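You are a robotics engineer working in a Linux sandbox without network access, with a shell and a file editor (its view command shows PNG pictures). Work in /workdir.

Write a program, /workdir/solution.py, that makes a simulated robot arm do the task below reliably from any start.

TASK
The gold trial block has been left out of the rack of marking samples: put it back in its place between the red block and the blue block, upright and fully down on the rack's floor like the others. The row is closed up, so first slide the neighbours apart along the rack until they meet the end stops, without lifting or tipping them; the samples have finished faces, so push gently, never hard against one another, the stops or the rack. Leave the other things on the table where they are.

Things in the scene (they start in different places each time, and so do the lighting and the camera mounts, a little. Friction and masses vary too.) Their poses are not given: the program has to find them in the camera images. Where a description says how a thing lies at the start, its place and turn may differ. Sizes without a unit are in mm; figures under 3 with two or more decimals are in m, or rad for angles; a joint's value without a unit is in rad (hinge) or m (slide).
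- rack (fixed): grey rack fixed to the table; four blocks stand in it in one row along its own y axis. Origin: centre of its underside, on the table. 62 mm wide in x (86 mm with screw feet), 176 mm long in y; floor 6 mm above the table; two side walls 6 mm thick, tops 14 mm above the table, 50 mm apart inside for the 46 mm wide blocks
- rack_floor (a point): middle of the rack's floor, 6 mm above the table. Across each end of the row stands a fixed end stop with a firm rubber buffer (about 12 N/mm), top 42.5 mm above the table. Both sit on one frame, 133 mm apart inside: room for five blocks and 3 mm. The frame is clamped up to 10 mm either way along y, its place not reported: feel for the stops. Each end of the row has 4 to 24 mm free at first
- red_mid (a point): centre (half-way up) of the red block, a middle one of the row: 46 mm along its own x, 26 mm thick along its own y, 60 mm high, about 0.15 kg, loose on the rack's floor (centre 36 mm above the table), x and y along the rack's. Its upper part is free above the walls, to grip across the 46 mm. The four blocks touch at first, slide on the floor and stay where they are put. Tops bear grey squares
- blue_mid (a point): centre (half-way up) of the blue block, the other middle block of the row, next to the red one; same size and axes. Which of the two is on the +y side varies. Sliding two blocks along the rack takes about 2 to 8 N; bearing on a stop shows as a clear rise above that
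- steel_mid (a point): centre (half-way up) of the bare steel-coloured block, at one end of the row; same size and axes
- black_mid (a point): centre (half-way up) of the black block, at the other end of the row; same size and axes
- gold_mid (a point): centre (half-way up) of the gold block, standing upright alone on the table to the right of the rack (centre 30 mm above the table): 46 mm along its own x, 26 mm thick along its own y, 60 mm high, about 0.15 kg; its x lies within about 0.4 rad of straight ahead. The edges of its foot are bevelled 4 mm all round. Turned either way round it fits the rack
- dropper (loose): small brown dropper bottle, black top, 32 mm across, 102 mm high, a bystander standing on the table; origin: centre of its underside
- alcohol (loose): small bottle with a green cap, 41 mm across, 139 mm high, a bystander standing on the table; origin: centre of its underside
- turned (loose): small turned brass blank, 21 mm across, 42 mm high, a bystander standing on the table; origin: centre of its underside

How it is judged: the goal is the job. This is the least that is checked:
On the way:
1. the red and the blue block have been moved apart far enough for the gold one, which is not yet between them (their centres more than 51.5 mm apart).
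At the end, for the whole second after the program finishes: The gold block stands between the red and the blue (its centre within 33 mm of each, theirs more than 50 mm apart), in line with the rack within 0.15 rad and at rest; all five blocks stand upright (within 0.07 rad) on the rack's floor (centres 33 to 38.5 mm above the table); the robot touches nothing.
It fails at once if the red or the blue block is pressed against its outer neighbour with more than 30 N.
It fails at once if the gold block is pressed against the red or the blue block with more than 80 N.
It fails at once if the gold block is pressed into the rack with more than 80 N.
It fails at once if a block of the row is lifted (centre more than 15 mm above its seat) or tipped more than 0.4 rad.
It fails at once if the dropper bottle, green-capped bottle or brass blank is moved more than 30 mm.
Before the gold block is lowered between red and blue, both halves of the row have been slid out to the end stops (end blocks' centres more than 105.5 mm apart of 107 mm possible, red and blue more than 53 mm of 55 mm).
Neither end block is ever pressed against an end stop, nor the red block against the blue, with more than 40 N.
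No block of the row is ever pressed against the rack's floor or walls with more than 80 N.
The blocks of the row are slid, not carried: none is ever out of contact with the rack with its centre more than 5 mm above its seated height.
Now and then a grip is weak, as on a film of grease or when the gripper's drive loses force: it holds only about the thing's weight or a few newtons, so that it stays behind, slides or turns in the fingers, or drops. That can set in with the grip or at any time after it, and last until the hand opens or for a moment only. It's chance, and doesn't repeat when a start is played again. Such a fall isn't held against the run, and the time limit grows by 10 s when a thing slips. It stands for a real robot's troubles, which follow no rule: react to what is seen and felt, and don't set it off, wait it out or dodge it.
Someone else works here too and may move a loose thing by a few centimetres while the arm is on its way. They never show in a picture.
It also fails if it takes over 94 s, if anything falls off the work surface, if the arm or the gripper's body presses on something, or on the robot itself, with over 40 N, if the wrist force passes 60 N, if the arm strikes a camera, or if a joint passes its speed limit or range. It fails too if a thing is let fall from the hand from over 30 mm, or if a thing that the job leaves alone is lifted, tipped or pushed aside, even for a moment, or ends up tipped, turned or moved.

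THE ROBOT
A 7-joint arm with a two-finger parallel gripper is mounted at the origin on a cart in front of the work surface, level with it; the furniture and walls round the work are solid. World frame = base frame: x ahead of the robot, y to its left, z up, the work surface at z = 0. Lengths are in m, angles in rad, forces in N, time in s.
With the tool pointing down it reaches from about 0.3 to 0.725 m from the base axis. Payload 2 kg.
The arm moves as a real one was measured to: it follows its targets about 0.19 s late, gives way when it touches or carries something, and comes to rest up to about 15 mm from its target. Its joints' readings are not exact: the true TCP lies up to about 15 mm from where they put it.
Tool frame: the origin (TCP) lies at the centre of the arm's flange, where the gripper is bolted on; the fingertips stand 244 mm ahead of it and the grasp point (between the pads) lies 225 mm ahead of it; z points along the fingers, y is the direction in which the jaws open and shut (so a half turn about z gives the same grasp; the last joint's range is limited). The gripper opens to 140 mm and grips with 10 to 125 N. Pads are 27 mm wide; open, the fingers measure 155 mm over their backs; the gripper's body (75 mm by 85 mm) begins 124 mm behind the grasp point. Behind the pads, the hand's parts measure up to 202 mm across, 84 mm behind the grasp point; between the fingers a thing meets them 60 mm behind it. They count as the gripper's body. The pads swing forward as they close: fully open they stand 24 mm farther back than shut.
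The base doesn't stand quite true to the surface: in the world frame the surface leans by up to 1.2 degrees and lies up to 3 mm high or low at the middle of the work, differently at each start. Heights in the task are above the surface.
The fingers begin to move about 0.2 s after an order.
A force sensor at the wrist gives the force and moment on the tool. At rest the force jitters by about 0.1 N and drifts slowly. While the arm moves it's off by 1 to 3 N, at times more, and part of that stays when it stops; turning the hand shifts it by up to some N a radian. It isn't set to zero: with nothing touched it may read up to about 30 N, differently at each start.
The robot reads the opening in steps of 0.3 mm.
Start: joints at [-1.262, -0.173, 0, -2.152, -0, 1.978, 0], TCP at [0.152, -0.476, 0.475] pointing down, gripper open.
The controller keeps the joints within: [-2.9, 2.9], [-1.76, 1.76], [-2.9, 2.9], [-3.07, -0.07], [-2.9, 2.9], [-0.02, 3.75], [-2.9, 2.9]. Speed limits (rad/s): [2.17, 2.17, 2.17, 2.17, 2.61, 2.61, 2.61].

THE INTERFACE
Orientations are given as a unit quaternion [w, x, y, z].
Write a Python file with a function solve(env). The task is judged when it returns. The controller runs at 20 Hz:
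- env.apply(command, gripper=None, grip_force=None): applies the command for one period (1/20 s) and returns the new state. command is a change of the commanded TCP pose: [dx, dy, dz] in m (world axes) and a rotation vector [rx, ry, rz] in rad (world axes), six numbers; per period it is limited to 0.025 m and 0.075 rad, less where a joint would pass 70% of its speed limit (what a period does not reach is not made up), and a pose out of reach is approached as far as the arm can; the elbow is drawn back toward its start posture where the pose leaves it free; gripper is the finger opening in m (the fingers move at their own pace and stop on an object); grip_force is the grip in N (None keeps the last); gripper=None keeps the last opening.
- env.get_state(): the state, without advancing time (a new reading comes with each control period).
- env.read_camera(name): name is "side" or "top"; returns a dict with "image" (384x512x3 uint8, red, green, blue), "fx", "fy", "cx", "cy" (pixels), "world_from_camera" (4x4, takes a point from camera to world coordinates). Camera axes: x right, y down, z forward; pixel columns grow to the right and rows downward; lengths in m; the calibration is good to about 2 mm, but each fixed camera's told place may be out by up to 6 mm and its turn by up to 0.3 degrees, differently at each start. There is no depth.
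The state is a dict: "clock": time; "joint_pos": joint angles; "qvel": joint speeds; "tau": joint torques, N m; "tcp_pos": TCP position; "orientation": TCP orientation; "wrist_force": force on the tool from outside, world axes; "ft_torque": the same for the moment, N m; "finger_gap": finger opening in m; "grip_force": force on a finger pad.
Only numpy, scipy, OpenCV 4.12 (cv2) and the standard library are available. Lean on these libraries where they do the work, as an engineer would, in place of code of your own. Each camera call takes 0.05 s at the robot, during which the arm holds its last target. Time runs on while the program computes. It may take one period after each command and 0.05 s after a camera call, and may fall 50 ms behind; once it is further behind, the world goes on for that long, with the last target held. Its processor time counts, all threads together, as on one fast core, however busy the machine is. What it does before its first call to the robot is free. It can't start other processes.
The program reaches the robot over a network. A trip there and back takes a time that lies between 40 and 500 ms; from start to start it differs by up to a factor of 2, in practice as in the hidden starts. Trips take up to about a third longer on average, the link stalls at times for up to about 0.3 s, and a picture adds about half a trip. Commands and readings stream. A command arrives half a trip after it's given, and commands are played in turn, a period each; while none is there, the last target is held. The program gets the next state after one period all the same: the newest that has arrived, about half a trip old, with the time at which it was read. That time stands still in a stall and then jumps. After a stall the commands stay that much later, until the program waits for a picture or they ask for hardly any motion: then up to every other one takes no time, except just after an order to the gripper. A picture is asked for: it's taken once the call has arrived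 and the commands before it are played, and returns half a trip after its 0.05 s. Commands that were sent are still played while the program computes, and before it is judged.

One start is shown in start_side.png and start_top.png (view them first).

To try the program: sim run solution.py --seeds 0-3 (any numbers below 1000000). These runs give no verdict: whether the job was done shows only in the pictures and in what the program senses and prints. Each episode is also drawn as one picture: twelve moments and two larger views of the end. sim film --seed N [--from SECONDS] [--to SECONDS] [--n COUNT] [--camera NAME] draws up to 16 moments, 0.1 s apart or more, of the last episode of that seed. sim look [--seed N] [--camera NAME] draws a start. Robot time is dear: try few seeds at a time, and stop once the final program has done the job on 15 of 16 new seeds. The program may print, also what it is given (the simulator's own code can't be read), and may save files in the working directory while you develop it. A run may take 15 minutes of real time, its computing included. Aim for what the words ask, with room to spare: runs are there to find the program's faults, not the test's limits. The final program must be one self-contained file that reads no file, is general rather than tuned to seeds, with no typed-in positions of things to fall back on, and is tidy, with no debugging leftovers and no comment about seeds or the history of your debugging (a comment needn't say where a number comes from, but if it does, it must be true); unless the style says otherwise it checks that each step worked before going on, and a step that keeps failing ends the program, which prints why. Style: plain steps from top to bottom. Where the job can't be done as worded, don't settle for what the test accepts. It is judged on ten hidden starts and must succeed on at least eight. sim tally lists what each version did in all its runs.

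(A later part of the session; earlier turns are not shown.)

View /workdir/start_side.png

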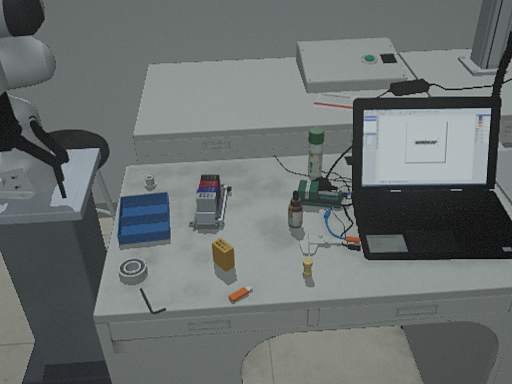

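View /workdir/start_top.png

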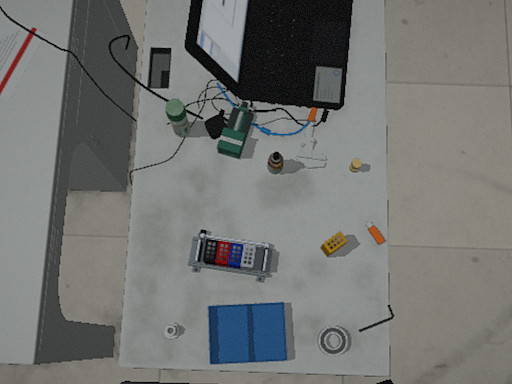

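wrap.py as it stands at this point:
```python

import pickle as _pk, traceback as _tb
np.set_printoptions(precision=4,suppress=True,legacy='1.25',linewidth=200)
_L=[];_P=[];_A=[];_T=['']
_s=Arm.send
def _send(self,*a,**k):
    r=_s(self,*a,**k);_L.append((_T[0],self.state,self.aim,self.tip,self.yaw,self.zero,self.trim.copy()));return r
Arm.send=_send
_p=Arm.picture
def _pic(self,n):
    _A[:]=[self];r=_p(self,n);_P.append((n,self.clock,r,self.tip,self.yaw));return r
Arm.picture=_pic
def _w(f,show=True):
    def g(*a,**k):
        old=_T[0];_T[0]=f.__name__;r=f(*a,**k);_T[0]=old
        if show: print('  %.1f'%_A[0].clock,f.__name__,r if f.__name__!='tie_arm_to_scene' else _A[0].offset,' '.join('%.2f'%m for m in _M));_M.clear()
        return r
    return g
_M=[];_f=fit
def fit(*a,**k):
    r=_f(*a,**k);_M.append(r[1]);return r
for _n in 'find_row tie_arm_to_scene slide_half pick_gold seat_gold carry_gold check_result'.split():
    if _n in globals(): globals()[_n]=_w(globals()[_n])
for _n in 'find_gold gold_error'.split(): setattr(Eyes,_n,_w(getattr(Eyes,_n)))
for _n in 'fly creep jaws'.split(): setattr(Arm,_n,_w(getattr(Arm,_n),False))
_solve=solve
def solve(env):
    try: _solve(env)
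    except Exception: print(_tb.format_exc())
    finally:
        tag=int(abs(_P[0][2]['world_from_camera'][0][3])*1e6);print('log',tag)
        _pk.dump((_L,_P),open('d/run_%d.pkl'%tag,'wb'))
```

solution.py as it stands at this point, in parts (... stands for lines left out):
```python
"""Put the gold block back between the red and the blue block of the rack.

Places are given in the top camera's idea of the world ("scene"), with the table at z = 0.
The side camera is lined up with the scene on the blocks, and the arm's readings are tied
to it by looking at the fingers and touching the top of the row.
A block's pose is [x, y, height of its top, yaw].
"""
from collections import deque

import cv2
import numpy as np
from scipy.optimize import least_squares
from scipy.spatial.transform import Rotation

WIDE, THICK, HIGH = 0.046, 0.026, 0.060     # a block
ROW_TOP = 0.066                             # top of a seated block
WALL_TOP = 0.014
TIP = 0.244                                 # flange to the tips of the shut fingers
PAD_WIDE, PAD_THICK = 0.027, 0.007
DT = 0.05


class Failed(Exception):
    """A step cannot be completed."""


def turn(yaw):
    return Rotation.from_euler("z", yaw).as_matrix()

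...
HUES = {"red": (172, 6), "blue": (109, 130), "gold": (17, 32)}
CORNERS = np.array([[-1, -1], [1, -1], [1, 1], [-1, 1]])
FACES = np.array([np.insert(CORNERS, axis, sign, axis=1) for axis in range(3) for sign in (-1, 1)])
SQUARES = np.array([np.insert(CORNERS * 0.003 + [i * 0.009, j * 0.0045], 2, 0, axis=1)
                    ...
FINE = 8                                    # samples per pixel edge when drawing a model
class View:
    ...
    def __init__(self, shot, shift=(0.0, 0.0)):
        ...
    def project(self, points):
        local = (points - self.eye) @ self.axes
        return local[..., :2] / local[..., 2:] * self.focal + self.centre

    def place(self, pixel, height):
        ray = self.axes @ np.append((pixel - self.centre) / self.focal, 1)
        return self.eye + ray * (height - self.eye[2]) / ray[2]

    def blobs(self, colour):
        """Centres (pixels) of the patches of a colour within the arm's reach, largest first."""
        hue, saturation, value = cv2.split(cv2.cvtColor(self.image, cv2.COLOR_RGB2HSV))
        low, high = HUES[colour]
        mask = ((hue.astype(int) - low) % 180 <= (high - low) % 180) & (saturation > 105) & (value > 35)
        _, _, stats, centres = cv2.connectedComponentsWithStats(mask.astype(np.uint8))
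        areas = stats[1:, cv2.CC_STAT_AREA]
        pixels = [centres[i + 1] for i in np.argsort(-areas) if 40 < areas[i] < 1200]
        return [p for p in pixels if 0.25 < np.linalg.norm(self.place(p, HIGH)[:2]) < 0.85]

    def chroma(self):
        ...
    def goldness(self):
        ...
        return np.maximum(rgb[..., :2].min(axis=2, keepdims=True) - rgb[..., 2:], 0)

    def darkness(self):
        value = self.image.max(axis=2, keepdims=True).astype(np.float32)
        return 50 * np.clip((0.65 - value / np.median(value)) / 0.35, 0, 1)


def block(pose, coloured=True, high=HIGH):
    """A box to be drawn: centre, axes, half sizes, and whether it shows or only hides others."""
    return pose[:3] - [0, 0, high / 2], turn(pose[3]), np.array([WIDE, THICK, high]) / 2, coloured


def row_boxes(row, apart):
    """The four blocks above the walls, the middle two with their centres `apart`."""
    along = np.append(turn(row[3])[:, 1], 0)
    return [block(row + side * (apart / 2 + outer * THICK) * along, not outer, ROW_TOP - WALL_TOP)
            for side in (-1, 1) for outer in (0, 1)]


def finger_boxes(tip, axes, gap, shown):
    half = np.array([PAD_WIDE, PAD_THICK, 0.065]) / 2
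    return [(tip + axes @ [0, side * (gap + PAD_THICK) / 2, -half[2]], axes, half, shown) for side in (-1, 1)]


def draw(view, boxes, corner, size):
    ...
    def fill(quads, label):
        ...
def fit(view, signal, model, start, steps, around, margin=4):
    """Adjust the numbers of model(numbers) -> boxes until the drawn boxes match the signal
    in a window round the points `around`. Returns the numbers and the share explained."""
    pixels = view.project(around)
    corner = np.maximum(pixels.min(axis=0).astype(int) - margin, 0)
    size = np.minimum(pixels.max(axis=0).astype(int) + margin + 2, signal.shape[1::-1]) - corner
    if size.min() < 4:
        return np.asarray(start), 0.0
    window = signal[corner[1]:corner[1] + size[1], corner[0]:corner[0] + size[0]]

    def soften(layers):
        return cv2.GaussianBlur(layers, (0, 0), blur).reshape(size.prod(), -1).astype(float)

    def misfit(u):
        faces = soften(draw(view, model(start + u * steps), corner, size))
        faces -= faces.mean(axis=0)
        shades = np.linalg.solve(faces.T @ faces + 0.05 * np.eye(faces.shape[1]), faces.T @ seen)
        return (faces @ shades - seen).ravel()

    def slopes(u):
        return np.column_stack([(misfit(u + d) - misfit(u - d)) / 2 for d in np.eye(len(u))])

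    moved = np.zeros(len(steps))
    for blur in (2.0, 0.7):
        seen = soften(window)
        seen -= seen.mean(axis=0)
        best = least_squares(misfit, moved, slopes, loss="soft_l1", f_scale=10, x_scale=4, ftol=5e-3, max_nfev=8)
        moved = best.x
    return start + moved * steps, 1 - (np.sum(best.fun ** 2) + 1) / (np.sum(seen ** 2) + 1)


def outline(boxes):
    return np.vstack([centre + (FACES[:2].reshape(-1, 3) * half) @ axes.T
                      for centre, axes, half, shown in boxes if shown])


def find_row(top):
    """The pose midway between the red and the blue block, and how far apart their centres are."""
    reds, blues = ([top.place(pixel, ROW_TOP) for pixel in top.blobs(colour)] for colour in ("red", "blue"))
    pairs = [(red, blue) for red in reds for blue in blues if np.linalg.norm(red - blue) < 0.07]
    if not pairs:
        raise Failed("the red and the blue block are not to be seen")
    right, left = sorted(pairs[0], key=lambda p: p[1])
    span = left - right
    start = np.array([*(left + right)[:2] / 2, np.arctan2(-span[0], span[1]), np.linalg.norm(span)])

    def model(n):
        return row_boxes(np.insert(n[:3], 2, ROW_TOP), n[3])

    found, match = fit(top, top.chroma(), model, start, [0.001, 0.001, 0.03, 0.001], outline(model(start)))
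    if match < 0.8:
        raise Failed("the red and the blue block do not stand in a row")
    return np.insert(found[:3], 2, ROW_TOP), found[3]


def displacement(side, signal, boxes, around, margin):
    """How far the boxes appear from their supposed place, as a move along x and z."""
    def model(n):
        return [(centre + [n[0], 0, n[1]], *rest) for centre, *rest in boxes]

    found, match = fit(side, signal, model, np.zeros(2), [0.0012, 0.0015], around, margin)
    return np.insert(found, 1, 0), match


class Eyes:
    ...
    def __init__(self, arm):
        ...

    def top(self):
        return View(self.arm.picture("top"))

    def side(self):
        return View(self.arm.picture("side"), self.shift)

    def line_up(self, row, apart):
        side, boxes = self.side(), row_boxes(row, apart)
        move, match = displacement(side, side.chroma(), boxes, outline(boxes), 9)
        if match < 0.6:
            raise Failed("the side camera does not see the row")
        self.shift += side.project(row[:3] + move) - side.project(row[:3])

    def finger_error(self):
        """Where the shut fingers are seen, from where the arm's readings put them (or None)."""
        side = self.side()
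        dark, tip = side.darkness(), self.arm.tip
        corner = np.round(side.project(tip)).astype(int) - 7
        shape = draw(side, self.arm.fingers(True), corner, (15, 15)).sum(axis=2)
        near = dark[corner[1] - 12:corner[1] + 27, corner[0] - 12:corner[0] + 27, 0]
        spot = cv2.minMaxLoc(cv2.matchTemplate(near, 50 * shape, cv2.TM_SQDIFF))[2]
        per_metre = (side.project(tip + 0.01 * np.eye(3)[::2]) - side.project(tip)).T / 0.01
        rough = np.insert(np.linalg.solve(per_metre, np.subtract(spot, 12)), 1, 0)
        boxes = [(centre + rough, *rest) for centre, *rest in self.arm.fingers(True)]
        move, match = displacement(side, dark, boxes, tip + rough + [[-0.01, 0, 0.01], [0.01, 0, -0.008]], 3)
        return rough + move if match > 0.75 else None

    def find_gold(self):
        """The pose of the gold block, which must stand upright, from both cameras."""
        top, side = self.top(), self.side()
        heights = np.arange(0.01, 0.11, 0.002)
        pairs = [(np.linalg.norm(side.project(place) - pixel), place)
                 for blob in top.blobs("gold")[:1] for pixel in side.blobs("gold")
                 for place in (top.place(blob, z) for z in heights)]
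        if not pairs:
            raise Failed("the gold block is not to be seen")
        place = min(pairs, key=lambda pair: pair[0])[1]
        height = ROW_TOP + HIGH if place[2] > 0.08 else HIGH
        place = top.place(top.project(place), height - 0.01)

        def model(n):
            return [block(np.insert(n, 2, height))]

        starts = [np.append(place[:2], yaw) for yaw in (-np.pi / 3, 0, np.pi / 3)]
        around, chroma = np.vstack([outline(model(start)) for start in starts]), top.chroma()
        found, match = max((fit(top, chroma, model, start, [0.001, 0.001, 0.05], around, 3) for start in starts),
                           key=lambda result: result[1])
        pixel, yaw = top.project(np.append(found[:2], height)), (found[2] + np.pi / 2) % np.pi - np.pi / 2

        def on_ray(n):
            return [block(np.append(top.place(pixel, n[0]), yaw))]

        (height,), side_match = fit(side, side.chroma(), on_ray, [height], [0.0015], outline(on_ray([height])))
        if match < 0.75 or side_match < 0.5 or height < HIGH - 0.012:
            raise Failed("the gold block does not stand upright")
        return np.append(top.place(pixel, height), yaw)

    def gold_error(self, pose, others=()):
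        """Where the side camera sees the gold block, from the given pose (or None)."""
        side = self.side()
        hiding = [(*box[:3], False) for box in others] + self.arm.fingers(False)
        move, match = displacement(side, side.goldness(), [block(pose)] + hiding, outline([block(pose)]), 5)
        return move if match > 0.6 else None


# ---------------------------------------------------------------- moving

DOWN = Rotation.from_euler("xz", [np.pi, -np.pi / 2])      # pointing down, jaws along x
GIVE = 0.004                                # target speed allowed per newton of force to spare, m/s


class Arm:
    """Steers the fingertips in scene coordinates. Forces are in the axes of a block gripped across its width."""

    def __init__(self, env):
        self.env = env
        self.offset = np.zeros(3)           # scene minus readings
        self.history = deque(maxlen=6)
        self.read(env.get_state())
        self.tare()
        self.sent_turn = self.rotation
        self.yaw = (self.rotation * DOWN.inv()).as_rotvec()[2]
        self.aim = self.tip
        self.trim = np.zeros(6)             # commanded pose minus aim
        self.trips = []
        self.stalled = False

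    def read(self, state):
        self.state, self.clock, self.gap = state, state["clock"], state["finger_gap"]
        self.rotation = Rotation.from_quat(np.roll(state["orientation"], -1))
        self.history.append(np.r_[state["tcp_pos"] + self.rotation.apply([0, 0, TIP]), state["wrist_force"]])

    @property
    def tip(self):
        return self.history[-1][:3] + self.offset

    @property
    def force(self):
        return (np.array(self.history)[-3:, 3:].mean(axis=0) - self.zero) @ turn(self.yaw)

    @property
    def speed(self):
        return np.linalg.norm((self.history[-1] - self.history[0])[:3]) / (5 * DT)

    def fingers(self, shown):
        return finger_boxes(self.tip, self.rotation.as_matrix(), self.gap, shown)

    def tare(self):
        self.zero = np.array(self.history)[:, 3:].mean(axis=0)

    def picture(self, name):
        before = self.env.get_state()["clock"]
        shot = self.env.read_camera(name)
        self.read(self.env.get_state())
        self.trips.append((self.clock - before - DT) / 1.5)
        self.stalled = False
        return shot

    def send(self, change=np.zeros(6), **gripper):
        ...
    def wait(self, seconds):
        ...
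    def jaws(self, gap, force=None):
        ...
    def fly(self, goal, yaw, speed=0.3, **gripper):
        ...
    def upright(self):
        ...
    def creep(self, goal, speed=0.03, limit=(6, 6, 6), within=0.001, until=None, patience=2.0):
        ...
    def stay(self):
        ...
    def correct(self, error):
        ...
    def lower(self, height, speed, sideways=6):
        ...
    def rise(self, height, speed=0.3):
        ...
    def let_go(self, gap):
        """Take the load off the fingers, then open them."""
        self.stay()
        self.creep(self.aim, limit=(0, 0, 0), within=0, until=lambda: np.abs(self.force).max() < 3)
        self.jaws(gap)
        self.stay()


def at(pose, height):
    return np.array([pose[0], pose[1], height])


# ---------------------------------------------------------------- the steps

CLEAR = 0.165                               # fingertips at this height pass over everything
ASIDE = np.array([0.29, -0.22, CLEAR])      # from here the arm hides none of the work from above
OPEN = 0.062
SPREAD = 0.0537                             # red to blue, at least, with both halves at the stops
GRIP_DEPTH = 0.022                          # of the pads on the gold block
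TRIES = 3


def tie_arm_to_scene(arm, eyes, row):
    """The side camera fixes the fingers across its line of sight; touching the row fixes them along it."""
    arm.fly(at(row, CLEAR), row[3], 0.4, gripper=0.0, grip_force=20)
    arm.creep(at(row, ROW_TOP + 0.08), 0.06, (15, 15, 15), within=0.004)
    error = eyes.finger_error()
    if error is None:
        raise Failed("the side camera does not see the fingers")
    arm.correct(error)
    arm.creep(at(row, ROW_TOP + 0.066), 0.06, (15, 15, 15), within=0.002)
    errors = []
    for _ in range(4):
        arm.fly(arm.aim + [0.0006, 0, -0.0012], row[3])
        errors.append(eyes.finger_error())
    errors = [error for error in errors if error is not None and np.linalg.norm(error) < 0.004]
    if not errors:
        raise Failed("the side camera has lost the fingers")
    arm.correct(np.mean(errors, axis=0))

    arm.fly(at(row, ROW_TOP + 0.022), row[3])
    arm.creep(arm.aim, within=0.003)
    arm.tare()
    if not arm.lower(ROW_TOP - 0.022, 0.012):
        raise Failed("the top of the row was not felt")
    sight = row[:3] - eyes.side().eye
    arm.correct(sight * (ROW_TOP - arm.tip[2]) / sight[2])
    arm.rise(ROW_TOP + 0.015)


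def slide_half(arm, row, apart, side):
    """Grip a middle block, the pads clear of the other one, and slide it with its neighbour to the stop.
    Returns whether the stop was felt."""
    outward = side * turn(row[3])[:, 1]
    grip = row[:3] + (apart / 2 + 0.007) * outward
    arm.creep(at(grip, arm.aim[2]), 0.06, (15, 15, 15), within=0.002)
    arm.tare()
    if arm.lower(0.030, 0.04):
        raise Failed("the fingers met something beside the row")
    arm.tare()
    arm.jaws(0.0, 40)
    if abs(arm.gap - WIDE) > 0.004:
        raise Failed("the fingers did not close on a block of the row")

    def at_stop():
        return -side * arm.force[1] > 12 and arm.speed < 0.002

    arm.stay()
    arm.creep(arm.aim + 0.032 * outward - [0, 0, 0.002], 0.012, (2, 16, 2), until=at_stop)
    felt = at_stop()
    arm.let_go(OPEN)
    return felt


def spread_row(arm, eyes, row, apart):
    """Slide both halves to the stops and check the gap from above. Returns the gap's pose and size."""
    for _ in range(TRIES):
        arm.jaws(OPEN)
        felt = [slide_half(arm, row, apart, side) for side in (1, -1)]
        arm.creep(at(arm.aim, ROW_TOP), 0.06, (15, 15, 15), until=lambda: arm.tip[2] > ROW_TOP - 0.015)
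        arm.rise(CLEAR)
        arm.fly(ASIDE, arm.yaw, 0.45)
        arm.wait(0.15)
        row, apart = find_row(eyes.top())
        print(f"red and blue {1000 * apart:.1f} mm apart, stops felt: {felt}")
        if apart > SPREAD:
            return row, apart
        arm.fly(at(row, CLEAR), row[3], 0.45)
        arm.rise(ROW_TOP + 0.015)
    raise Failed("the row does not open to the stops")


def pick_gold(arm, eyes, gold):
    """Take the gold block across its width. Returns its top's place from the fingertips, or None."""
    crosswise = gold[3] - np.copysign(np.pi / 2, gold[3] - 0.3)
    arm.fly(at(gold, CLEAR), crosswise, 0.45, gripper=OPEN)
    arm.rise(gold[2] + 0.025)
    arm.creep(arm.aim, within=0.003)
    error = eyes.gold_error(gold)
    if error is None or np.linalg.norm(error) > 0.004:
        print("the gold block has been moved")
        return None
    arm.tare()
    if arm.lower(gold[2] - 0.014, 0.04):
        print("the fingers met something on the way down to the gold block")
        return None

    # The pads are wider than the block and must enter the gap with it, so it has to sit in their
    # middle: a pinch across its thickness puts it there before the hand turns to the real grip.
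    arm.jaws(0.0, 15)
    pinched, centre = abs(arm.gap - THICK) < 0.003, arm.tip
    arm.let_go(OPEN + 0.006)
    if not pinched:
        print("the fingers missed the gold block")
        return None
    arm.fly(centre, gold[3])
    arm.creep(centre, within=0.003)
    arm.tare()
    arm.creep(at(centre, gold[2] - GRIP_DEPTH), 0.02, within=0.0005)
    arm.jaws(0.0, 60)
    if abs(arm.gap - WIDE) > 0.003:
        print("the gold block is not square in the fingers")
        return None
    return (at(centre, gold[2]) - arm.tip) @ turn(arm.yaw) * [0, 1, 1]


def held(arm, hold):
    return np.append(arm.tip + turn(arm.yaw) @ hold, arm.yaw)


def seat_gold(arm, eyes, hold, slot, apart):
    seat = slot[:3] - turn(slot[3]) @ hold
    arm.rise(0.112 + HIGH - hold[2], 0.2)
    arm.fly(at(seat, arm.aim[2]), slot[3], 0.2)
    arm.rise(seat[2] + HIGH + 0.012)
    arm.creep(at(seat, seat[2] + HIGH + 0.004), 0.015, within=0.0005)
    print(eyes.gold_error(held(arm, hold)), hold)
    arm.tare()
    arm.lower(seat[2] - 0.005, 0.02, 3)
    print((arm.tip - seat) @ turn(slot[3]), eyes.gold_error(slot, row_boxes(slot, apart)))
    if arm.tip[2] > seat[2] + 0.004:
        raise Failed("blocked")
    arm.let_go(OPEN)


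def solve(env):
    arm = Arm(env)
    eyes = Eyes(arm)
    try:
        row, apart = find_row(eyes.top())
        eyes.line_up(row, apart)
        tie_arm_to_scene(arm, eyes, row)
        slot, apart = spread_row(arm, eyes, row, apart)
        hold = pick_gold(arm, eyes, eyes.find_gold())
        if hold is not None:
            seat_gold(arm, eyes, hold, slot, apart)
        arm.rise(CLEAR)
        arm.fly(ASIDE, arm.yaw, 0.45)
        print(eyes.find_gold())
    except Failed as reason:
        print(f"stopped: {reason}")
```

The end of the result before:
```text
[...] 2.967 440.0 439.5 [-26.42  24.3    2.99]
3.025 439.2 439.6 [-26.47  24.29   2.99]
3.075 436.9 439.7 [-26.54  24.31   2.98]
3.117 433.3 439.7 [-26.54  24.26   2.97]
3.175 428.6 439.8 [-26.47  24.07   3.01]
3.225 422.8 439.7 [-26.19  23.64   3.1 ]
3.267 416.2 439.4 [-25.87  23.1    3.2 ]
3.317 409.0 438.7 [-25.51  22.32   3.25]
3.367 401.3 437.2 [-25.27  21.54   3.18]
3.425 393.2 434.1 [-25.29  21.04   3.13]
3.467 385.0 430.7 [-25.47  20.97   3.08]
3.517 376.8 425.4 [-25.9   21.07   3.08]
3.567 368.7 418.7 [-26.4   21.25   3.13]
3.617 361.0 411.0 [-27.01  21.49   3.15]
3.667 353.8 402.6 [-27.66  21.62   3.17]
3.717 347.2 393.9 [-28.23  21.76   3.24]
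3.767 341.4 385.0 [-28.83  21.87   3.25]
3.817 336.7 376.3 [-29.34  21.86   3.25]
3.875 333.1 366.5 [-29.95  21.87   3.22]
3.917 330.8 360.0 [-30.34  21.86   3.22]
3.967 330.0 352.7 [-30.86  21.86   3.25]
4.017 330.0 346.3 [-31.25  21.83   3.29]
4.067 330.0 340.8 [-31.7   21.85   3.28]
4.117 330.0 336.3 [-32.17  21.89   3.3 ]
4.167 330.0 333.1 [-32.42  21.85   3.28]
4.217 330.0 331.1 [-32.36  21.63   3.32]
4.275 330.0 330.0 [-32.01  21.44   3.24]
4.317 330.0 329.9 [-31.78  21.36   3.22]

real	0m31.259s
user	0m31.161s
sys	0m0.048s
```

```bash
cd /workdir; python3 - <<'E'
s=open('solution.py').read()
a=s.index("DOWN = Rot");b=s.index("def at(pose")
s=s[:a]+'''DOWN = Rotation.from_euler("xz", [np.pi, -np.pi / 2])      # pointing down, jaws along x
GIVE = 0.004                                # target speed allowed per newton of force to spare, m/s
FREE = (15, 15, 15)                         # force limits where no contact is expected
LINKS = [(0, 0.333, 0), (0, 0, -1), (0, 0.316, 1), (0.0825, 0, 1), (-0.0825, 0.384, -1), (0, 0, 1),
         (0.088, 0.107, 1)]                 # length, offset, twist in quarter turns
JOINT_FRICTION = np.array([0.6, 1.0, 0.6, 1.0, 0.6, 0.65, 0.35])
JOINT_STIFFNESS = np.diag([40, 30, 50, 25, 35, 25, 10])
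FLANGE_STIFFNESS = np.diag([400, 400, 400, 15, 15, 15])
G = [0.8, 0.001, 0.01, 1.2, 0.3]


def jacobian(angles):
    """Flange motion per joint motion."""
    origin, frame, origins, axes = np.zeros(3), np.eye(3), [], []
    for (length, offset, twist), angle in zip(LINKS, angles):
        origin = origin + length * frame[:, 0]
        frame = frame @ Rotation.from_euler("XZ", [twist * np.pi / 2, angle]).as_matrix()
        origin = origin + offset * frame[:, 2]
        origins.append(origin)
        axes.append(frame[:, 2])
    return np.hstack([np.cross(axes, origin - origins), axes]).T


class Arm:
    """Steers the fingertips in scene coordinates. Forces are in the axes of a block gripped across its width.
    The pose sent to the robot is the aim, plus a lead against the joints' friction, plus a feedback trim."""

    def __init__(self, env):
        self.env = env
        self.offset = np.zeros(3)           # scene minus readings
        self.history = deque(maxlen=6)
        self.read(env.get_state())
        self.tare()
        self.sent_turn = self.rotation
        self.aim, self.yaw = self.tip, (self.rotation * DOWN.inv()).as_rotvec()[2]
        self.lead, self.trim = np.zeros(6), np.zeros(6)
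        self.drive = np.zeros(7)            # share of each joint's friction that the lead makes up for
        self.trips = []                     # network round trips
        self.stalled = False

'''+s[s.index("    def read(self, state)"):s.index("    def fly(")]+'''    def overcome(self, motion, error=np.zeros(6)):
        """The change of the lead that helps each joint the way it has to go."""
        to_joints = np.linalg.pinv(jacobian(self.state["joint_pos"]))
        to_flange = np.eye(6)
        to_flange[:3, 3:] = np.cross(np.eye(3), self.rotation.apply([0, 0, TIP]))
        self.drive = np.clip(self.drive + to_joints @ to_flange @ (motion / G[1] + error / G[2]), -1, 1)
        stiffness = FLANGE_STIFFNESS + to_joints.T @ JOINT_STIFFNESS @ to_joints
        before = self.lead
        self.lead = np.linalg.solve(stiffness @ to_flange, to_joints.T @ (G[0] * JOINT_FRICTION * self.drive))
        return self.lead - before

    def fly(self, goal, yaw, speed=0.4, **gripper):
        """A smooth straight move through free space, without feedback."""
        motion = np.r_[goal - self.aim, 0, 0, yaw - self.yaw]
        way = np.linalg.norm(motion[:3])
        seconds = max(1.5 * way / speed, 2.6 * np.sqrt(way), 1.3 * abs(motion[5]), 0.15)
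        phase = np.linspace(0, 1, int(seconds / DT) + 2)
        for share in np.diff(phase ** 2 * (3 - 2 * phase)):
            self.send(share * (motion - self.trim) + self.overcome(share * motion), **gripper)
        self.aim, self.yaw, self.trim = np.array(goal), yaw, np.zeros(6)
        self.caught_up = self.clock + 0.3 + np.median(self.trips)

    def tilt(self):
        """The turn that would bring the hand to its aim."""
        return (Rotation.from_euler("z", self.yaw) * DOWN * self.rotation.inv()).as_rotvec()

    def creep(self, goal, speed=0.03, limit=FREE, within=0.001, until=None, patience=2.0):
        """A straight move with feedback, which gives way rather than exceed the force limits.
        True on arrival or as soon as until() holds; False if time runs out."""
        self.wait(self.caught_up - self.clock)
        delay = 0.15 + np.median(self.trips)
        ease = min(1.0, 0.25 / delay)
        axes, limit = turn(self.yaw), np.asarray(limit)
        aims = deque([self.aim] * round(delay / DT))
        due, error = self.aim, np.r_[self.aim - self.tip, self.tilt()]
        for _ in range(int((np.linalg.norm(goal - self.aim) / speed + patience) / ease / DT)):
            if until and until():
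                return True
            if np.abs((goal - self.tip) @ axes / [1.5, 1, 2]).max() < within and \\
                    np.abs(self.tilt()).max() < 0.004 + 8 * within and self.speed < 6 * within:
                return True
            rest = goal - self.aim
            step = rest * min(0.35, speed * DT / (np.linalg.norm(rest) + 1e-9))
            spare = ease * GIVE * DT * np.array([self.force - limit, self.force + limit])
            step = axes @ np.clip(step @ axes, *spare)
            self.aim = self.aim + step
            aims.append(self.aim)
            due = due + 0.4 * (aims.popleft() - due)
            before, error = error, np.r_[due - self.tip, self.tilt()]
            change = ease * (G[4] * (error - before) + G[3] * DT * error)
            change[:3] = axes @ np.clip((step + change[:3]) @ axes, *spare) - step
            self.trim += change
            step = np.r_[step, 0, 0, 0]
            self.send(step + change + self.overcome(step, ease * error))
            if self.stalled:
                self.picture("side")        # waits for the link and lets the queued commands play out
        return False

    def correct(self, error):
        """The tip is known to be this far from where the readings put it."""
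        self.offset = self.offset + error
        self.aim = self.aim + error

    def lower(self, height, speed, sideways=6):
        """Go straight down to a height. True if something is felt on the way."""
        self.creep(at(self.aim, height), speed, (sideways, sideways, 2 + speed / GIVE),
                   until=lambda: self.force[2] > 3)
        return self.force[2] > 3

    def rise(self, height, speed=0.3):
        self.fly(at(self.aim, height), self.yaw, speed)

    def relax(self):
        """Take the load off by aiming at where the hand is."""
        change = np.r_[self.tip - self.aim, 0, 0, 0] - self.lead - self.trim
        self.aim, self.lead, self.trim, self.drive = self.tip, np.zeros(6), np.zeros(6), np.zeros(7)
        for _ in range(6):
            self.send(change / 6)


'''+s[b:]
s=s.replace("        self.stalled = False\n\n    def read","        self.stalled = False\n        self.caught_up = 0.0                # when the arm will have finished its last flight\n\n    def read")
open('solution.py','w').write(s)
E
cat > tune.py <<'E'
import solution as S,numpy as np,sur,sys
from multiprocessing import Pool
np.set_printoptions(precision=1,suppress=True,linewidth=200,floatmode='fixed')
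def run(a):
    G,fs,P=a;S.G[:]=G;rng=np.random.default_rng(int(fs*100))
    e=sur.Env(np.array([.6,.98,.57,1.03,.58,.68,.36])*fs*rng.uniform(.88,1.12,7),delay=14);A=S.Arm(e);A.trips=[.06];P=np.array(P)
    T=[];E=[];dev=[]
    def c(g,*a,**k):
        t=e.t;n=len(e.log);d=g-A.aim;A.creep(g,*a,**k);T.append(e.t-t);A.wait(.4);E.append(np.linalg.norm((A.tip-g)[:2])*1e3)
        if np.linalg.norm(d)>.01:
            d/=np.linalg.norm(d);X=np.array([sur.tip(s) for s in e.log[n:]])-g;dev.append(np.linalg.norm(X-np.outer(X@d,d),axis=1).max()*1e3)
    A.fly(S.at(P,.165),0);A.rise(.09);c(S.at(P,.09));c(S.at(P,.03),.04);c(S.at(P,.03)+[0,.025,0],.012);c(S.at(P,.03)-[0,.035,0],.06);c(A.aim+[0,0,.04],.04);c(A.aim+[.002,.002,0],within=.0005);c(A.aim-[0,0,.05],.02)
    return sum(T),np.mean(E),max(E),np.mean(dev),max(dev)
if __name__=='__main__':
    Gs=eval(sys.argv[1]);C=[(fs,P) for fs in (.75,1,1.3) for P in ([.62,-.14],[.48,-.38])]
    with Pool(4) as p:
        for G in Gs:
            r=np.array(p.map(run,[(G,*c) for c in C])).reshape(3,2,-1).mean(1);print(G,*r)
E
time OMP_NUM_THREADS=1 python3 tune.py "[[0,.001,.01,2,.5],[.8,.001,.01,1.2,.3],[.8,.001,.03,1.2,.3],[.8,.002,.03,1.2,.3],[1,.001,.03,1.2,.3],[1,.002,.03,.6,.3],[.8,.001,.1,1.2,.3],[.8,.001,.03,2,.3],[.8,.001,.03,1.2,.6],[.8,.001,.03,1.2,0],[.65,.001,.01,1.2,.3],[.8,.0004,.03,1.2,.3]]"
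```

```text
[0, 0.001, 0.01, 2, 0.5] [13.9  0.8  1.7  3.3  5.3] [14.6  0.8  1.6  4.1  6.0] [15.3  0.7  2.0  4.6  7.2]
[0.8, 0.001, 0.01, 1.2, 0.3] [14.1  0.9  2.1  1.8  2.5] [13.6  0.7  1.4  1.8  2.4] [13.9  0.7  1.2  2.8  4.7]
[0.8, 0.001, 0.03, 1.2, 0.3] [15.8  1.1  2.0  1.8  2.3] [15.3  0.7  1.6  1.8  2.6] [15.0  0.6  1.2  2.7  4.4]
[0.8, 0.002, 0.03, 1.2, 0.3] [15.7  1.0  2.1  1.7  2.3] [15.4  0.7  1.5  1.7  2.6] [14.8  0.6  1.2  2.7  4.3]
[1, 0.001, 0.03, 1.2, 0.3] [15.3  1.5  4.0  2.8  4.3] [15.3  0.8  1.6  1.7  2.2] [15.0  0.9  2.2  2.3  3.8]
[1, 0.002, 0.03, 0.6, 0.3] [16.7  1.6  3.6  2.8  3.8] [15.4  0.8  1.9  1.5  2.8] [15.3  0.7  1.7  2.0  3.6]
[0.8, 0.001, 0.1, 1.2, 0.3] [15.1  0.7  1.3  2.1  3.5] [14.8  0.7  1.2  1.9  2.9] [14.6  0.6  1.1  2.7  4.5]
[0.8, 0.001, 0.03, 2, 0.3] [16.0  1.3  2.6  2.2  2.7] [15.0  0.8  2.2  1.8  2.4] [15.2  1.0  2.0  2.9  4.4]
[0.8, 0.001, 0.03, 1.2, 0.6] [15.6  1.0  1.5  1.8  2.4] [14.6  0.8  1.6  1.7  2.7] [15.2  0.7  1.6  2.4  4.3]
[0.8, 0.001, 0.03, 1.2, 0] [16.2  0.9  1.7  1.6  2.4] [15.8  0.8  1.8  1.8  3.4] [15.5  0.8  1.6  2.8  4.5]
[0.65, 0.001, 0.01, 1.2, 0.3] [13.3  0.7  1.4  1.5  2.2] [14.1  0.6  1.3  2.4  3.9] [14.8  0.7  1.1  3.2  5.4]
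[0.8, 0.0004, 0.03, 1.2, 0.3] [15.8  1.0  1.9  1.8  2.3] [15.3  0.7  1.6  1.8  2.5] [14.6  0.6  1.2  2.7  4.4]

real	0m16.518s
user	0m48.009s
sys	0m0.173s
```

```bash
cd /workdir; time OMP_NUM_THREADS=1 python3 tune.py "[[a,b,c,d,e] for a in (.7,.85) for b in (.001,) for c in (.0015,.004) for d in (.5,1,1.6) for e in (.2,.6)]+[[.8,.0003,.004,1,.4],[.8,.003,.004,1,.4]]"
```

```text
[0.7, 0.001, 0.0015, 0.5, 0.2] [13.9  1.1  2.3  1.5  2.6] [12.8  0.7  1.4  2.0  2.6] [13.6  1.0  2.0  3.2  4.5]
[0.7, 0.001, 0.0015, 0.5, 0.6] [16.0  1.8  3.8  2.5  4.7] [15.7  1.4  4.0  2.5  4.2] [16.5  1.4  2.7  3.4  4.6]
[0.7, 0.001, 0.0015, 1, 0.2] [14.5  1.0  2.3  1.7  3.0] [13.6  1.0  1.7  2.2  3.0] [14.1  0.9  2.0  3.2  4.6]
[0.7, 0.001, 0.0015, 1, 0.6] [15.5  2.0  3.8  2.5  3.5] [15.0  1.2  2.9  2.5  4.3] [15.0  1.1  3.2  3.3  4.8]
[0.7, 0.001, 0.0015, 1.6, 0.2] [16.7  1.7  3.1  2.4  3.3] [15.1  0.9  1.4  1.9  2.5] [15.8  1.2  2.1  3.3  5.0]
[0.7, 0.001, 0.0015, 1.6, 0.6] [18.8  3.1  4.8  3.4  5.2] [14.6  1.4  2.8  2.4  3.6] [16.0  1.5  2.3  3.0  4.7]
[0.7, 0.001, 0.004, 0.5, 0.2] [12.9  0.8  1.9  1.3  2.3] [13.2  0.7  1.5  2.1  2.7] [12.7  0.9  1.7  3.2  4.9]
[0.7, 0.001, 0.004, 0.5, 0.6] [14.2  1.1  2.3  1.7  2.5] [14.0  0.8  1.4  2.0  2.5] [13.6  0.9  1.9  3.0  4.9]
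[0.7, 0.001, 0.004, 1, 0.2] [13.6  0.9  2.5  1.6  2.6] [13.5  0.7  1.1  2.0  2.6] [13.1  0.8  1.7  3.3  5.3]
[0.7, 0.001, 0.004, 1, 0.6] [14.4  1.3  3.1  2.0  3.2] [14.4  0.7  1.3  2.0  2.7] [12.9  0.9  1.7  2.9  4.9]
[0.7, 0.001, 0.004, 1.6, 0.2] [13.8  0.8  1.9  1.8  2.6] [13.3  0.7  1.6  2.1  2.7] [13.8  0.6  1.3  3.1  5.0]
[0.7, 0.001, 0.004, 1.6, 0.6] [14.1  1.5  3.4  2.3  3.3] [14.3  0.8  1.8  2.2  2.9] [13.8  1.2  2.3  2.9  5.0]
[0.85, 0.001, 0.0015, 0.5, 0.2] [16.1  1.8  3.1  2.3  3.6] [13.0  0.9  1.6  1.5  2.1] [12.9  1.0  2.8  2.8  3.6]
[0.85, 0.001, 0.0015, 0.5, 0.6] [16.6  2.0  3.7  2.8  4.2] [15.3  1.4  3.1  2.3  3.5] [16.3  1.0  2.3  2.8  4.7]
[0.85, 0.001, 0.0015, 1, 0.2] [16.7  1.5  2.5  2.1  3.3] [13.5  0.9  1.6  1.7  2.9] [14.8  0.9  2.0  2.6  3.8]
[0.85, 0.001, 0.0015, 1, 0.6] [20.6  2.3  4.5  3.2  4.9] [15.9  1.7  3.7  2.2  4.8] [17.3  1.4  3.4  2.9  4.4]
[0.85, 0.001, 0.0015, 1.6, 0.2] [17.7  1.6  3.1  2.5  4.3] [15.3  1.3  3.0  1.9  3.3] [15.2  0.9  1.4  2.4  3.6]
[0.85, 0.001, 0.0015, 1.6, 0.6] [19.2  3.5  6.3  4.3  6.4] [16.9  2.1  4.1  2.8  5.9] [16.5  1.6  3.3  2.9  4.9]
[0.85, 0.001, 0.004, 0.5, 0.2] [14.8  1.0  2.2  1.9  2.7] [12.9  0.7  1.2  1.4  1.9] [12.8  0.6  1.3  2.4  4.1]
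[0.85, 0.001, 0.004, 0.5, 0.6] [15.7  1.7  3.7  2.5  3.7] [14.0  0.9  2.2  1.7  2.6] [13.6  0.8  1.6  2.4  4.0]
[0.85, 0.001, 0.004, 1, 0.2] [15.0  1.3  2.7  2.0  2.8] [12.8  0.8  2.2  1.8  2.4] [12.8  0.6  1.0  2.5  4.4]
[0.85, 0.001, 0.004, 1, 0.6] [16.6  1.8  4.1  2.7  4.1] [13.6  1.1  2.4  1.8  2.8] [14.2  0.8  1.5  2.4  4.2]
[0.85, 0.001, 0.004, 1.6, 0.2] [17.3  1.3  2.6  1.9  2.9] [14.2  1.0  2.6  2.0  2.9] [14.4  1.1  2.3  2.8  4.6]
[0.85, 0.001, 0.004, 1.6, 0.6] [16.8  2.0  4.3  3.0  4.4] [14.0  1.3  3.4  2.2  3.3] [13.8  1.1  2.8  3.0  4.8]
[0.8, 0.0003, 0.004, 1, 0.4] [15.1  1.4  2.7  2.0  2.7] [13.1  0.9  1.8  1.8  2.7] [13.0  0.7  1.7  2.9  4.9]
[0.8, 0.003, 0.004, 1, 0.4] [16.0  1.3  3.0  2.1  3.0] [14.3  0.7  1.8  1.8  2.5] [15.1  0.9  1.7  2.8  3.7]

real	0m34.315s
user	1m43.030s
sys	0m0.193s
```

```bash
cd /workdir; python3 - <<'E'
s=open('solution.py').read()
s=s.replace("G = [0.8, 0.001, 0.01, 1.2, 0.3]\n","")
for i,v in enumerate(["0.8","0.001","0.005","0.8","0.2"]): s=s.replace("G[%d]"%i,v)
# signals
a=s.index("    def blobs(");b=s.index("def block(")
s=s[:a]+'''    def mask(self, colour):
        """0 to 50 where a colour shows, in light or in shadow."""
        hue, saturation, value = cv2.split(cv2.cvtColor(self.image, cv2.COLOR_RGB2HSV).astype(np.float32))
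        low, high = HUES[colour]
        right_hue = ((hue - low) % 180 <= (high - low) % 180) & (saturation * value > 255 * 16)
        return right_hue * np.clip((saturation - 30) / 2.4, 0, 50)

    def blobs(self, colour):
        """Centres (pixels) of the patches of a colour within the arm's reach, largest first."""
        _, _, stats, centres = cv2.connectedComponentsWithStats(np.uint8(self.mask(colour) > 33))
        areas = stats[1:, cv2.CC_STAT_AREA]
        pixels = [centres[i + 1] for i in np.argsort(-areas) if 40 < areas[i] < 1200]
        return [p for p in pixels if 0.25 < np.linalg.norm(self.place(p, HIGH)[:2]) < 0.85]

    def chroma(self):
        rgb = self.image.astype(np.float32)
        return rgb[..., [0, 2]] - rgb[..., [1]]

    def goldness(self):
        rgb = self.image.astype(np.float32)
        return np.maximum(rgb[..., :2].min(axis=2, keepdims=True) - rgb[..., 2:], 0)

    def darkness(self):
        value = self.image.max(axis=2).astype(np.float32)
        return 50 * np.clip((0.65 - value / np.median(value)) / 0.35, 0, 1)


'''+s[b:]
s=s.replace('''        faces -= faces.mean(axis=0)
''','''        if signal.ndim == 2:                # a mask shows all faces alike
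            faces = faces.sum(axis=1, keepdims=True)
        faces -= faces.mean(axis=0)
''')
s=s.replace("corner[0] + 27, 0]","corner[0] + 27]")
s=s.replace('''def finger_boxes(''','''def moved(boxes, move):
    return [(centre + move, *rest) for centre, *rest in boxes]


def hiding(boxes):
    return [(*box[:3], False) for box in boxes]


def finger_boxes(''')
s=s.replace("moved = np.zeros(len(steps))","change = np.zeros(len(steps))").replace("misfit, moved,","misfit, change,").replace("moved = best.x","change = best.x").replace("start + moved *","start + change *")
s=s.replace('''    def model(n):
        return [(centre + [n[0], 0, n[1]], *rest) for centre, *rest in boxes]

    found, match = fit(side, signal, model, np''','''    found, match = fit(side, signal, lambda n: moved(boxes, [n[0], 0, n[1]]), np''')
s=s.replace("[(centre + rough, *rest) for centre, *rest in self.arm.fingers(True)]","moved(self.arm.fingers(True), rough)")
s=s.replace("def find_gold(self):","def find_gold(self, others):").replace("top.chroma()\n        found, match = max((fit(top, chroma","top.goldness()\n        found, match = max((fit(top, signal").replace("around, chroma =","around, signal =")
s=s.replace("return [block(np.append(top.place(pixel, n[0]), yaw))]","return [block(np.append(top.place(pixel, n[0]), yaw))] + hiding(others)").replace("fit(side, side.chroma(), on_ray","fit(side, side.mask(\"gold\"), on_ray").replace("return [block(np.insert(n, 2, height))]","return [block(np.insert(n, 2, height))] + hiding(others if height == HIGH else [])")
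a=s.index("    def gold_error(");b=s.index("# ---------------------------------------------------------------- moving")
s=s[:a]+'''    def gold_error(self, pose, others=()):
        """Where the side camera sees the gold block, from the given pose (infinite if not near it)."""
        side = self.side()
        boxes = [block(pose)] + hiding(others) + self.arm.fingers(False)
        move, match = displacement(side, side.mask("gold"), boxes, outline(boxes), 5)
        return move if match > 0.6 else np.full(3, np.inf)

    def slid(self, colour, half, others, outward, guess):
        """How far the side camera sees one half of the row moved outward."""
        side = self.side()

        def model(n):
            return moved(half, n[0] * outward) + hiding(others) + self.arm.fingers(False)

        (way,), match = fit(side, side.mask(colour), model, [guess], [0.002], outline(model([guess])))
        return way if match > 0.5 else guess


'''+s[b:]
s=s.replace("def outline(boxes):\n","def outline(boxes):\n")
s=s.replace('''"""The pose midway between the red and the blue block, and how far apart their centres are."""''','''"""The pose midway between the red and the blue block, how far apart their centres are,
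    and the colours of the right (-y) and the left one."""''')
s=s.replace("    return np.insert(found[:3], 2, ROW_TOP), found[3]\n",'''    colours = ("red", "blue") if right is pairs[0][0] else ("blue", "red")
    return Row(np.insert(found[:3], 2, ROW_TOP), found[3], colours)
''').replace("import deque","import deque, namedtuple")
s=s.replace('''"""The pose midway between the red and the blue block, how far apart their centres are,
    and the colours of the right (-y) and the left one."""''','''"""The red and the blue block in the top picture."""''')
s=s.replace('''class Failed''','''# The pose midway between the middle blocks, their centres' distance, and their colours from right (-y) to left.
Row = namedtuple("Row", "pose apart colours")


class Failed''').replace("DT = 0.05\n\n\n#","DT = 0.05\n\n#")
s=s.replace('''def line_up(self, row, apart):
        side, boxes = self.side(), row_boxes(row, apart)''','''def line_up(self, row):
        side, boxes = self.side(), row_boxes(row.pose, row.apart)''').replace("side.project(row[:3] + move) - side.project(row[:3])","side.project(row.pose[:3] + move) - side.project(row.pose[:3])")
s=s[:s.index("def tie_arm_to_scene")]+'''def tie_arm_to_scene(arm, eyes, row):
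    """The side camera fixes the fingers across its line of sight; touching the row fixes them along it."""
    centre, yaw = row.pose[:3], row.pose[3]
    arm.fly(at(centre, CLEAR), yaw, gripper=0.0, grip_force=20)
    arm.creep(arm.aim, within=0.005)
    error = eyes.finger_error()
    if error is None:
        raise Failed("the side camera does not see the fingers")
    arm.correct(error)
    errors = []
    for i in range(5):                      # looks from slightly different places average out the pixels
        arm.fly(at(centre, ROW_TOP + 0.075) + np.multiply(i - 2, [0.001, 0, -0.0024]), yaw)
        arm.wait(0.4 if i == 0 else 0)
        errors.append(eyes.finger_error())
    errors = [error for error in errors if error is not None and np.linalg.norm(error) < 0.004]
    if not errors:
        raise Failed("the side camera has lost the fingers")
    arm.correct(np.mean(errors, axis=0))

    arm.fly(at(centre, ROW_TOP + 0.024), yaw)
    arm.creep(arm.aim, within=0.003)
    arm.tare()
    if not arm.lower(ROW_TOP - 0.024, 0.014):
        raise Failed("the top of the row was not felt")
    sight = centre - eyes.side().eye
    arm.correct(sight * (ROW_TOP - arm.tip[2]) / sight[2])
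    arm.rise(ROW_TOP + 0.015)
    arm.jaws(OPEN)


def let_go(arm, gap=OPEN):
    arm.relax()
    arm.jaws(gap)


def step_aside(arm):
    arm.rise(CLEAR, 0.2)
    arm.fly(ASIDE, np.clip(arm.yaw, -0.5, 0.5), gripper=OPEN)
    arm.wait(0.1)


def slide_half(arm, eyes, row, left, other_slid):
    """Slide the left or right middle block and its neighbour to the stop. Returns how far they went."""
    sign = 1 if left else -1
    outward = sign * turn(row.pose[3])[:, 1]
    boxes = row_boxes(row.pose, row.apart)
    half, others = (boxes[2:], boxes[:2]) if left else (boxes[:2], boxes[2:])
    others = moved(others, -other_slid * outward)
    room = FULL_SPREAD - row.apart - other_slid + 0.004
    # In a closed row the pads keep clear of the other half; once there is room they take the middle block alone.
    grip = row.pose[:3] + (row.apart / 2 + (0.007 if row.apart < 0.04 else -0.004)) * outward
    slid = 0.0

    def resisted(force):
        return -sign * arm.force[1] > force

    for _ in range(TRIES):
        arm.creep(at(grip + slid * outward, arm.aim[2]), 0.06, within=0.002)
        arm.tare()
        if arm.lower(0.030, 0.04):
            raise Failed("the fingers met something beside the row")
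        arm.tare()
        arm.jaws(0.0, 40)
        if abs(arm.gap - WIDE) > 0.004:
            raise Failed("the fingers did not close on a block of the row")

        origin = arm.tip - slid * outward - [0, 0, 0.001]
        while True:
            look_at = slid + 0.009
            arm.creep(origin + (room + 0.04) * outward, 0.016, (2.5, 15, 2.5), patience=0, until=lambda:
                      resisted(STOP_FORCE) and arm.speed < 0.003 or (arm.tip - origin) @ outward > min(look_at, room))
            travel, felt = (arm.tip - origin) @ outward, resisted(STOP_FORCE)
            seen = eyes.slid(row.colours[left], half, others, outward, travel)
            slipped = travel - seen > 0.005 or travel > room or not felt and travel < look_at
            slid = min(seen, room - 0.004) if slipped else travel
            if felt or slipped:
                break
        let_go(arm)
        if not slipped:
            return slid - 0.001             # less what the buffer gave
        print("the grip on the row slipped")
    raise Failed("the blocks do not slide to the stop")


def spread_row(arm, eyes, row):
    """Slide both halves to the stops and check the gap from above. Returns the opened row."""
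    for _ in range(TRIES):
        slid = slide_half(arm, eyes, row, True, 0.0)
        slide_half(arm, eyes, row, False, slid)
        step_aside(arm)
        row = find_row(eyes.top())
        print(f"red and blue are {1000 * row.apart:.1f} mm apart")
        if row.apart > FULL_SPREAD - 0.0013:
            return row
        arm.fly(at(row.pose, CLEAR), row.pose[3])
        arm.rise(ROW_TOP + 0.015)
    raise Failed("the row does not open to the stops")


def grip_gold(arm, eyes, gold):
    """Take the gold block across its width. Returns its top's place from the fingertips, in its own axes."""
    crosswise = gold[3] - np.copysign(np.pi / 2, gold[3] - 0.3)
    arm.fly(at(gold, CLEAR), crosswise)
    arm.rise(gold[2] + 0.025)
    arm.creep(arm.aim, within=0.003)
    if np.linalg.norm(eyes.gold_error(gold)) > 0.004:
        raise Retry("the gold block has been moved")
    arm.tare()
    if arm.lower(gold[2] - 0.014, 0.04):
        raise Retry("the fingers met something on the way down to the gold block")
    if np.linalg.norm(eyes.gold_error(gold)) > 0.004:
        raise Retry("the gold block has been moved")

    # The pads are wider than the block and must enter the gap with it, so it has to sit in their
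    # middle: a pinch across its thickness puts it there before the hand turns to the real grip.
    arm.jaws(0.0, 20)
    arm.wait(0.1)
    centre = at(arm.tip, gold[2])
    if abs(arm.gap - THICK) > 0.003:
        raise Retry("the fingers missed the gold block")
    arm.jaws(OPEN + 0.008)
    arm.fly(arm.aim, gold[3])
    arm.creep(at(centre, gold[2] - GRIP_DEPTH), 0.02, within=0.0006)
    centre = at(centre, gold[2])
    hold = (centre - arm.tip) @ turn(arm.yaw) * [0, 1, 1]
    arm.jaws(0.0, 60)
    if abs(arm.gap - WIDE) > 0.004:
        raise Retry("the gold block is not square in the fingers")
    return hold


def sunk(arm, eyes, hold):
    """How far the gold block has slid down in the fingers."""
    if abs(arm.gap - WIDE) > 0.004:
        raise Retry("the gold block has slipped out of the fingers")
    return -eyes.gold_error(np.append(arm.tip + turn(arm.yaw) @ hold, arm.yaw))[2]


def carry_gold(arm, eyes, hold, row):
    """Bring the gold block over the gap. Returns how it sits in the hand there."""
    standing = arm.aim[2]
    arm.rise(standing + 0.012)
    arm.wait(0.4)
    if abs(sunk(arm, eyes, hold)) > 0.006:
        arm.tare()
        arm.lower(standing, 0.02)
        raise Retry("the gold block stays behind")
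    seat = row.pose[:3] - turn(row.pose[3]) @ hold
    arm.rise(max(CARRY + HIGH - hold[2], arm.aim[2]), 0.2)
    arm.fly(at(seat, arm.aim[2]), row.pose[3], 0.2)
    arm.rise(seat[2] + HIGH + 0.022)
    arm.creep(arm.aim, within=0.002)
    slip = sunk(arm, eyes, hold)
    return hold - [0, 0, slip] if 0.003 < abs(slip) < GRIP_DEPTH else hold


def seat_gold(arm, eyes, hold, row):
    """Lower the gold block to the rack's floor, letting its bevels guide it."""
    axes = turn(row.pose[3])
    seat = row.pose[:3] - axes @ hold

    def borne():
        return arm.force[2] > 5 and arm.speed < 0.002

    height = HIGH + 0.004
    for aside in (0, 0.002, -0.002, 0.004, -0.004):
        arm.creep(seat + axes @ [0, aside, height], 0.02, FREE if aside == 0 else (2, 2, 9), within=0.0007)
        if aside == 0:
            arm.tare()
        arm.creep(seat + axes @ [0, aside, -0.012], 0.022, (2, 2, 8),
                  until=lambda: borne() or arm.tip[2] < seat[2] - 0.005 or arm.gap < WIDE - 0.004)
        if arm.gap < WIDE - 0.004:
            raise Retry("the gold block has slipped out of the fingers")
        height = arm.tip[2] - seat[2]
        print("   end", (arm.tip - seat) @ axes, arm.force)
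        if height < 0.003 or abs(eyes.gold_error(row.pose, row_boxes(row.pose, row.apart))[2]) < 0.0025:
            return
        print(f"the gold block catches {1000 * height:.0f} mm above the floor")
        arm.relax()
        height += 0.003
    raise Failed("the gold block does not go down into the gap")


def solve(env):
    arm = Arm(env)
    eyes = Eyes(arm)
    try:
        row = find_row(eyes.top())
        eyes.line_up(row)
        tie_arm_to_scene(arm, eyes, row)
        row = spread_row(arm, eyes, row)
        gold = eyes.find_gold(row_boxes(row.pose, row.apart))
        for _ in range(TRIES + 1):
            try:
                hold = grip_gold(arm, eyes, gold)
                hold = carry_gold(arm, eyes, hold, row)
                seat_gold(arm, eyes, hold, row)
            except Retry as reason:
                print(reason)
            let_go(arm)
            step_aside(arm)
            gold = eyes.find_gold(row_boxes(row.pose, row.apart))
            if np.all(np.abs(gold - row.pose) < [0.005, 0.005, 0.003, 0.12]):
                print("the gold block is back in its place")
                return
        raise Failed("the gold block is still not in its place")
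    except Failed as reason:
        print(f"stopped: {reason}")
'''
s=s.replace("    centre = at(centre, gold[2])\n","")
s=s.replace("SPREAD = 0.0537                             # red to blue, at least, with both halves at the stops","FULL_SPREAD = 0.055                         # red to blue with both halves at the stops\nSTOP_FORCE = 10                             # more than sliding takes\nCARRY = 0.112                               # the gold block's foot passes over the dropper bottle")
s=s.replace('''def turn(''','''class Retry(Exception):
    """A try with the gold block went wrong; it is worth another look and another try."""


def turn(''')
open('solution.py','w').write(s)
E
sed -i 's/pick_gold/grip_gold/; s/find_gold gold_error/find_gold gold_error slid finger_error/' wrap.py
cat solution.py wrap.py > dbg.py; time sim run dbg.py --seeds 0-1
```

```text
seed 0: ran (61.95 s, 0.73 s of it while the program computed)
  peaks (forces smoothed over 0.04 s; joint_speed as a share of its limit): {'wrist_N': 12.52, 'joint_speed': 0.46}
  printed:
      0.1 find_row Row(pose=array([ 0.6324, -0.141 ,  0.066 , -0.0032]), apart=0.02653816197664023, colours=('red', 'blue')) 0.98
      3.3 finger_error [-0.0005  0.      0.001 ] 0.96 1.00
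      4.3 finger_error [0.0003 0.     0.0002] 0.99
      4.6 finger_error [ 0.0002  0.     -0.0002] 0.99
      4.8 finger_error [ 0.0001  0.     -0.0002] 0.99
      5.1 finger_error [-0.0003  0.     -0.0002] 1.00
      5.4 finger_error [ 0.0001  0.     -0.0004] 0.99
      9.3 tie_arm_to_scene [ 0.0005  0.0112 -0.0064] 
      13.3 slid 0.01688394781458797 0.86
      14.1 slid 0.023749034206067755 0.89
      15.3 slid 0.027594381408312108 0.92
      16.1 slide_half 0.020568569230348 
      19.8 slid 0.009165931682268584 0.91
      21.0 slid 0.009661213646359253 0.93
      21.8 slide_half 0.009591545969913576 
      24.8 find_row Row(pose=array([ 0.6323, -0.1353,  0.066 ,  0.0047]), apart=0.05365347214866112, colours=('red', 'blue')) 0.98
    red and blue are 53.7 mm apart
      34.0 slid 0.004507519061362254 0.93
      34.8 slide_half 0.0018546535032574504 
      38.2 slid 0.0012767568649590666 0.79
      39.0 slide_half 0.001496418033612936 
      41.8 find_row Row(pose=array([ 0.6334, -0.1352,  0.066 ,  0.0089]), apart=0.053591864434527375, colours=('red', 'blue')) 0.98
    red and blue are 53.6 mm apart
      49.8 slid 0.0027936597589444537 0.91
      50.7 slide_half 0.0017936597589444537 
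      54.4 slid 0.0006597686075120353 0.89
      55.2 slide_half 0.0020979920800181548 
      58.1 find_row Row(pose=array([ 0.6328, -0.1352,  0.066 ,  0.0299]), apart=0.05350773958489872, colours=('red', 'blue')) 0.97
    red and blue are 53.5 mm apart
    stopped: the row does not open to the stops
    log 326470
seed 1: ran (61.07 s, 0.86 s of it while the program computed)
  peaks (forces smoothed over 0.04 s; joint_speed as a share of its limit): {'wrist_N': 12.86, 'joint_speed': 0.41}
  printed:
      0.1 find_row Row(pose=array([ 0.5975, -0.1044,  0.066 ,  0.2231]), apart=0.026273862747462205, colours=('red', 'blue')) 0.97
      3.3 finger_error [-0.0095  0.      0.009 ] 0.95 0.99
      4.3 finger_error [-0.0004  0.      0.0005] 1.00
      4.7 finger_error [-0.0008  0.     -0.0002] 1.00
      5.0 finger_error [-0.0008  0.     -0.0001] 0.99
      5.3 finger_error [-0.0007  0.      0.0008] 0.99
      5.6 finger_error [-0.0009  0.      0.0008] 0.99
      9.3 tie_arm_to_scene [-0.0099  0.0171 -0.002 ] 
      13.4 slid 0.009275671458138164 0.76
      14.9 slid 0.01666768714621075 0.91
      15.7 slide_half 0.013729448459881933 
      19.5 slid 0.012494920928541903 0.84
      21.2 slid 0.018400859766917695 0.87
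      22.0 slide_half 0.01707393002106723 
      24.9 find_row Row(pose=array([ 0.598 , -0.106 ,  0.066 ,  0.2337]), apart=0.0533757285797983, colours=('red', 'blue')) 0.97
    red and blue are 53.4 mm apart
      33.0 slid 0.003410417983486071 0.90
      33.9 slide_half 0.001756982451206117 
      37.4 slid 0.0019572941160711657 0.87
      38.2 slide_half 0.0019195733057142082 
      41.1 find_row Row(pose=array([ 0.598 , -0.1056,  0.066 ,  0.2662]), apart=0.05334715772936763, colours=('red', 'blue')) 0.96
    red and blue are 53.3 mm apart
      48.9 slid 0.0025417699694498352 0.90
      49.8 slide_half 0.0015260431972249785 
      53.5 slid 0.0017559588887114887 0.87
      54.4 slide_half 0.0027494506480534703 
      57.2 find_row Row(pose=array([ 0.5973, -0.1052,  0.066 ,  0.2749]), apart=0.052144229915679095, colours=('red', 'blue')) 0.96
    red and blue are 52.1 mm apart
    stopped: the row does not open to the stops
    log 347937
seed 0 drawn, picture: /workdir/pics/film_13_0.png
seed 1 drawn, picture: /workdir/pics/film_13_1.png
2 run

real	1m14.474s
user	0m0.029s
sys	0m0.004s
```

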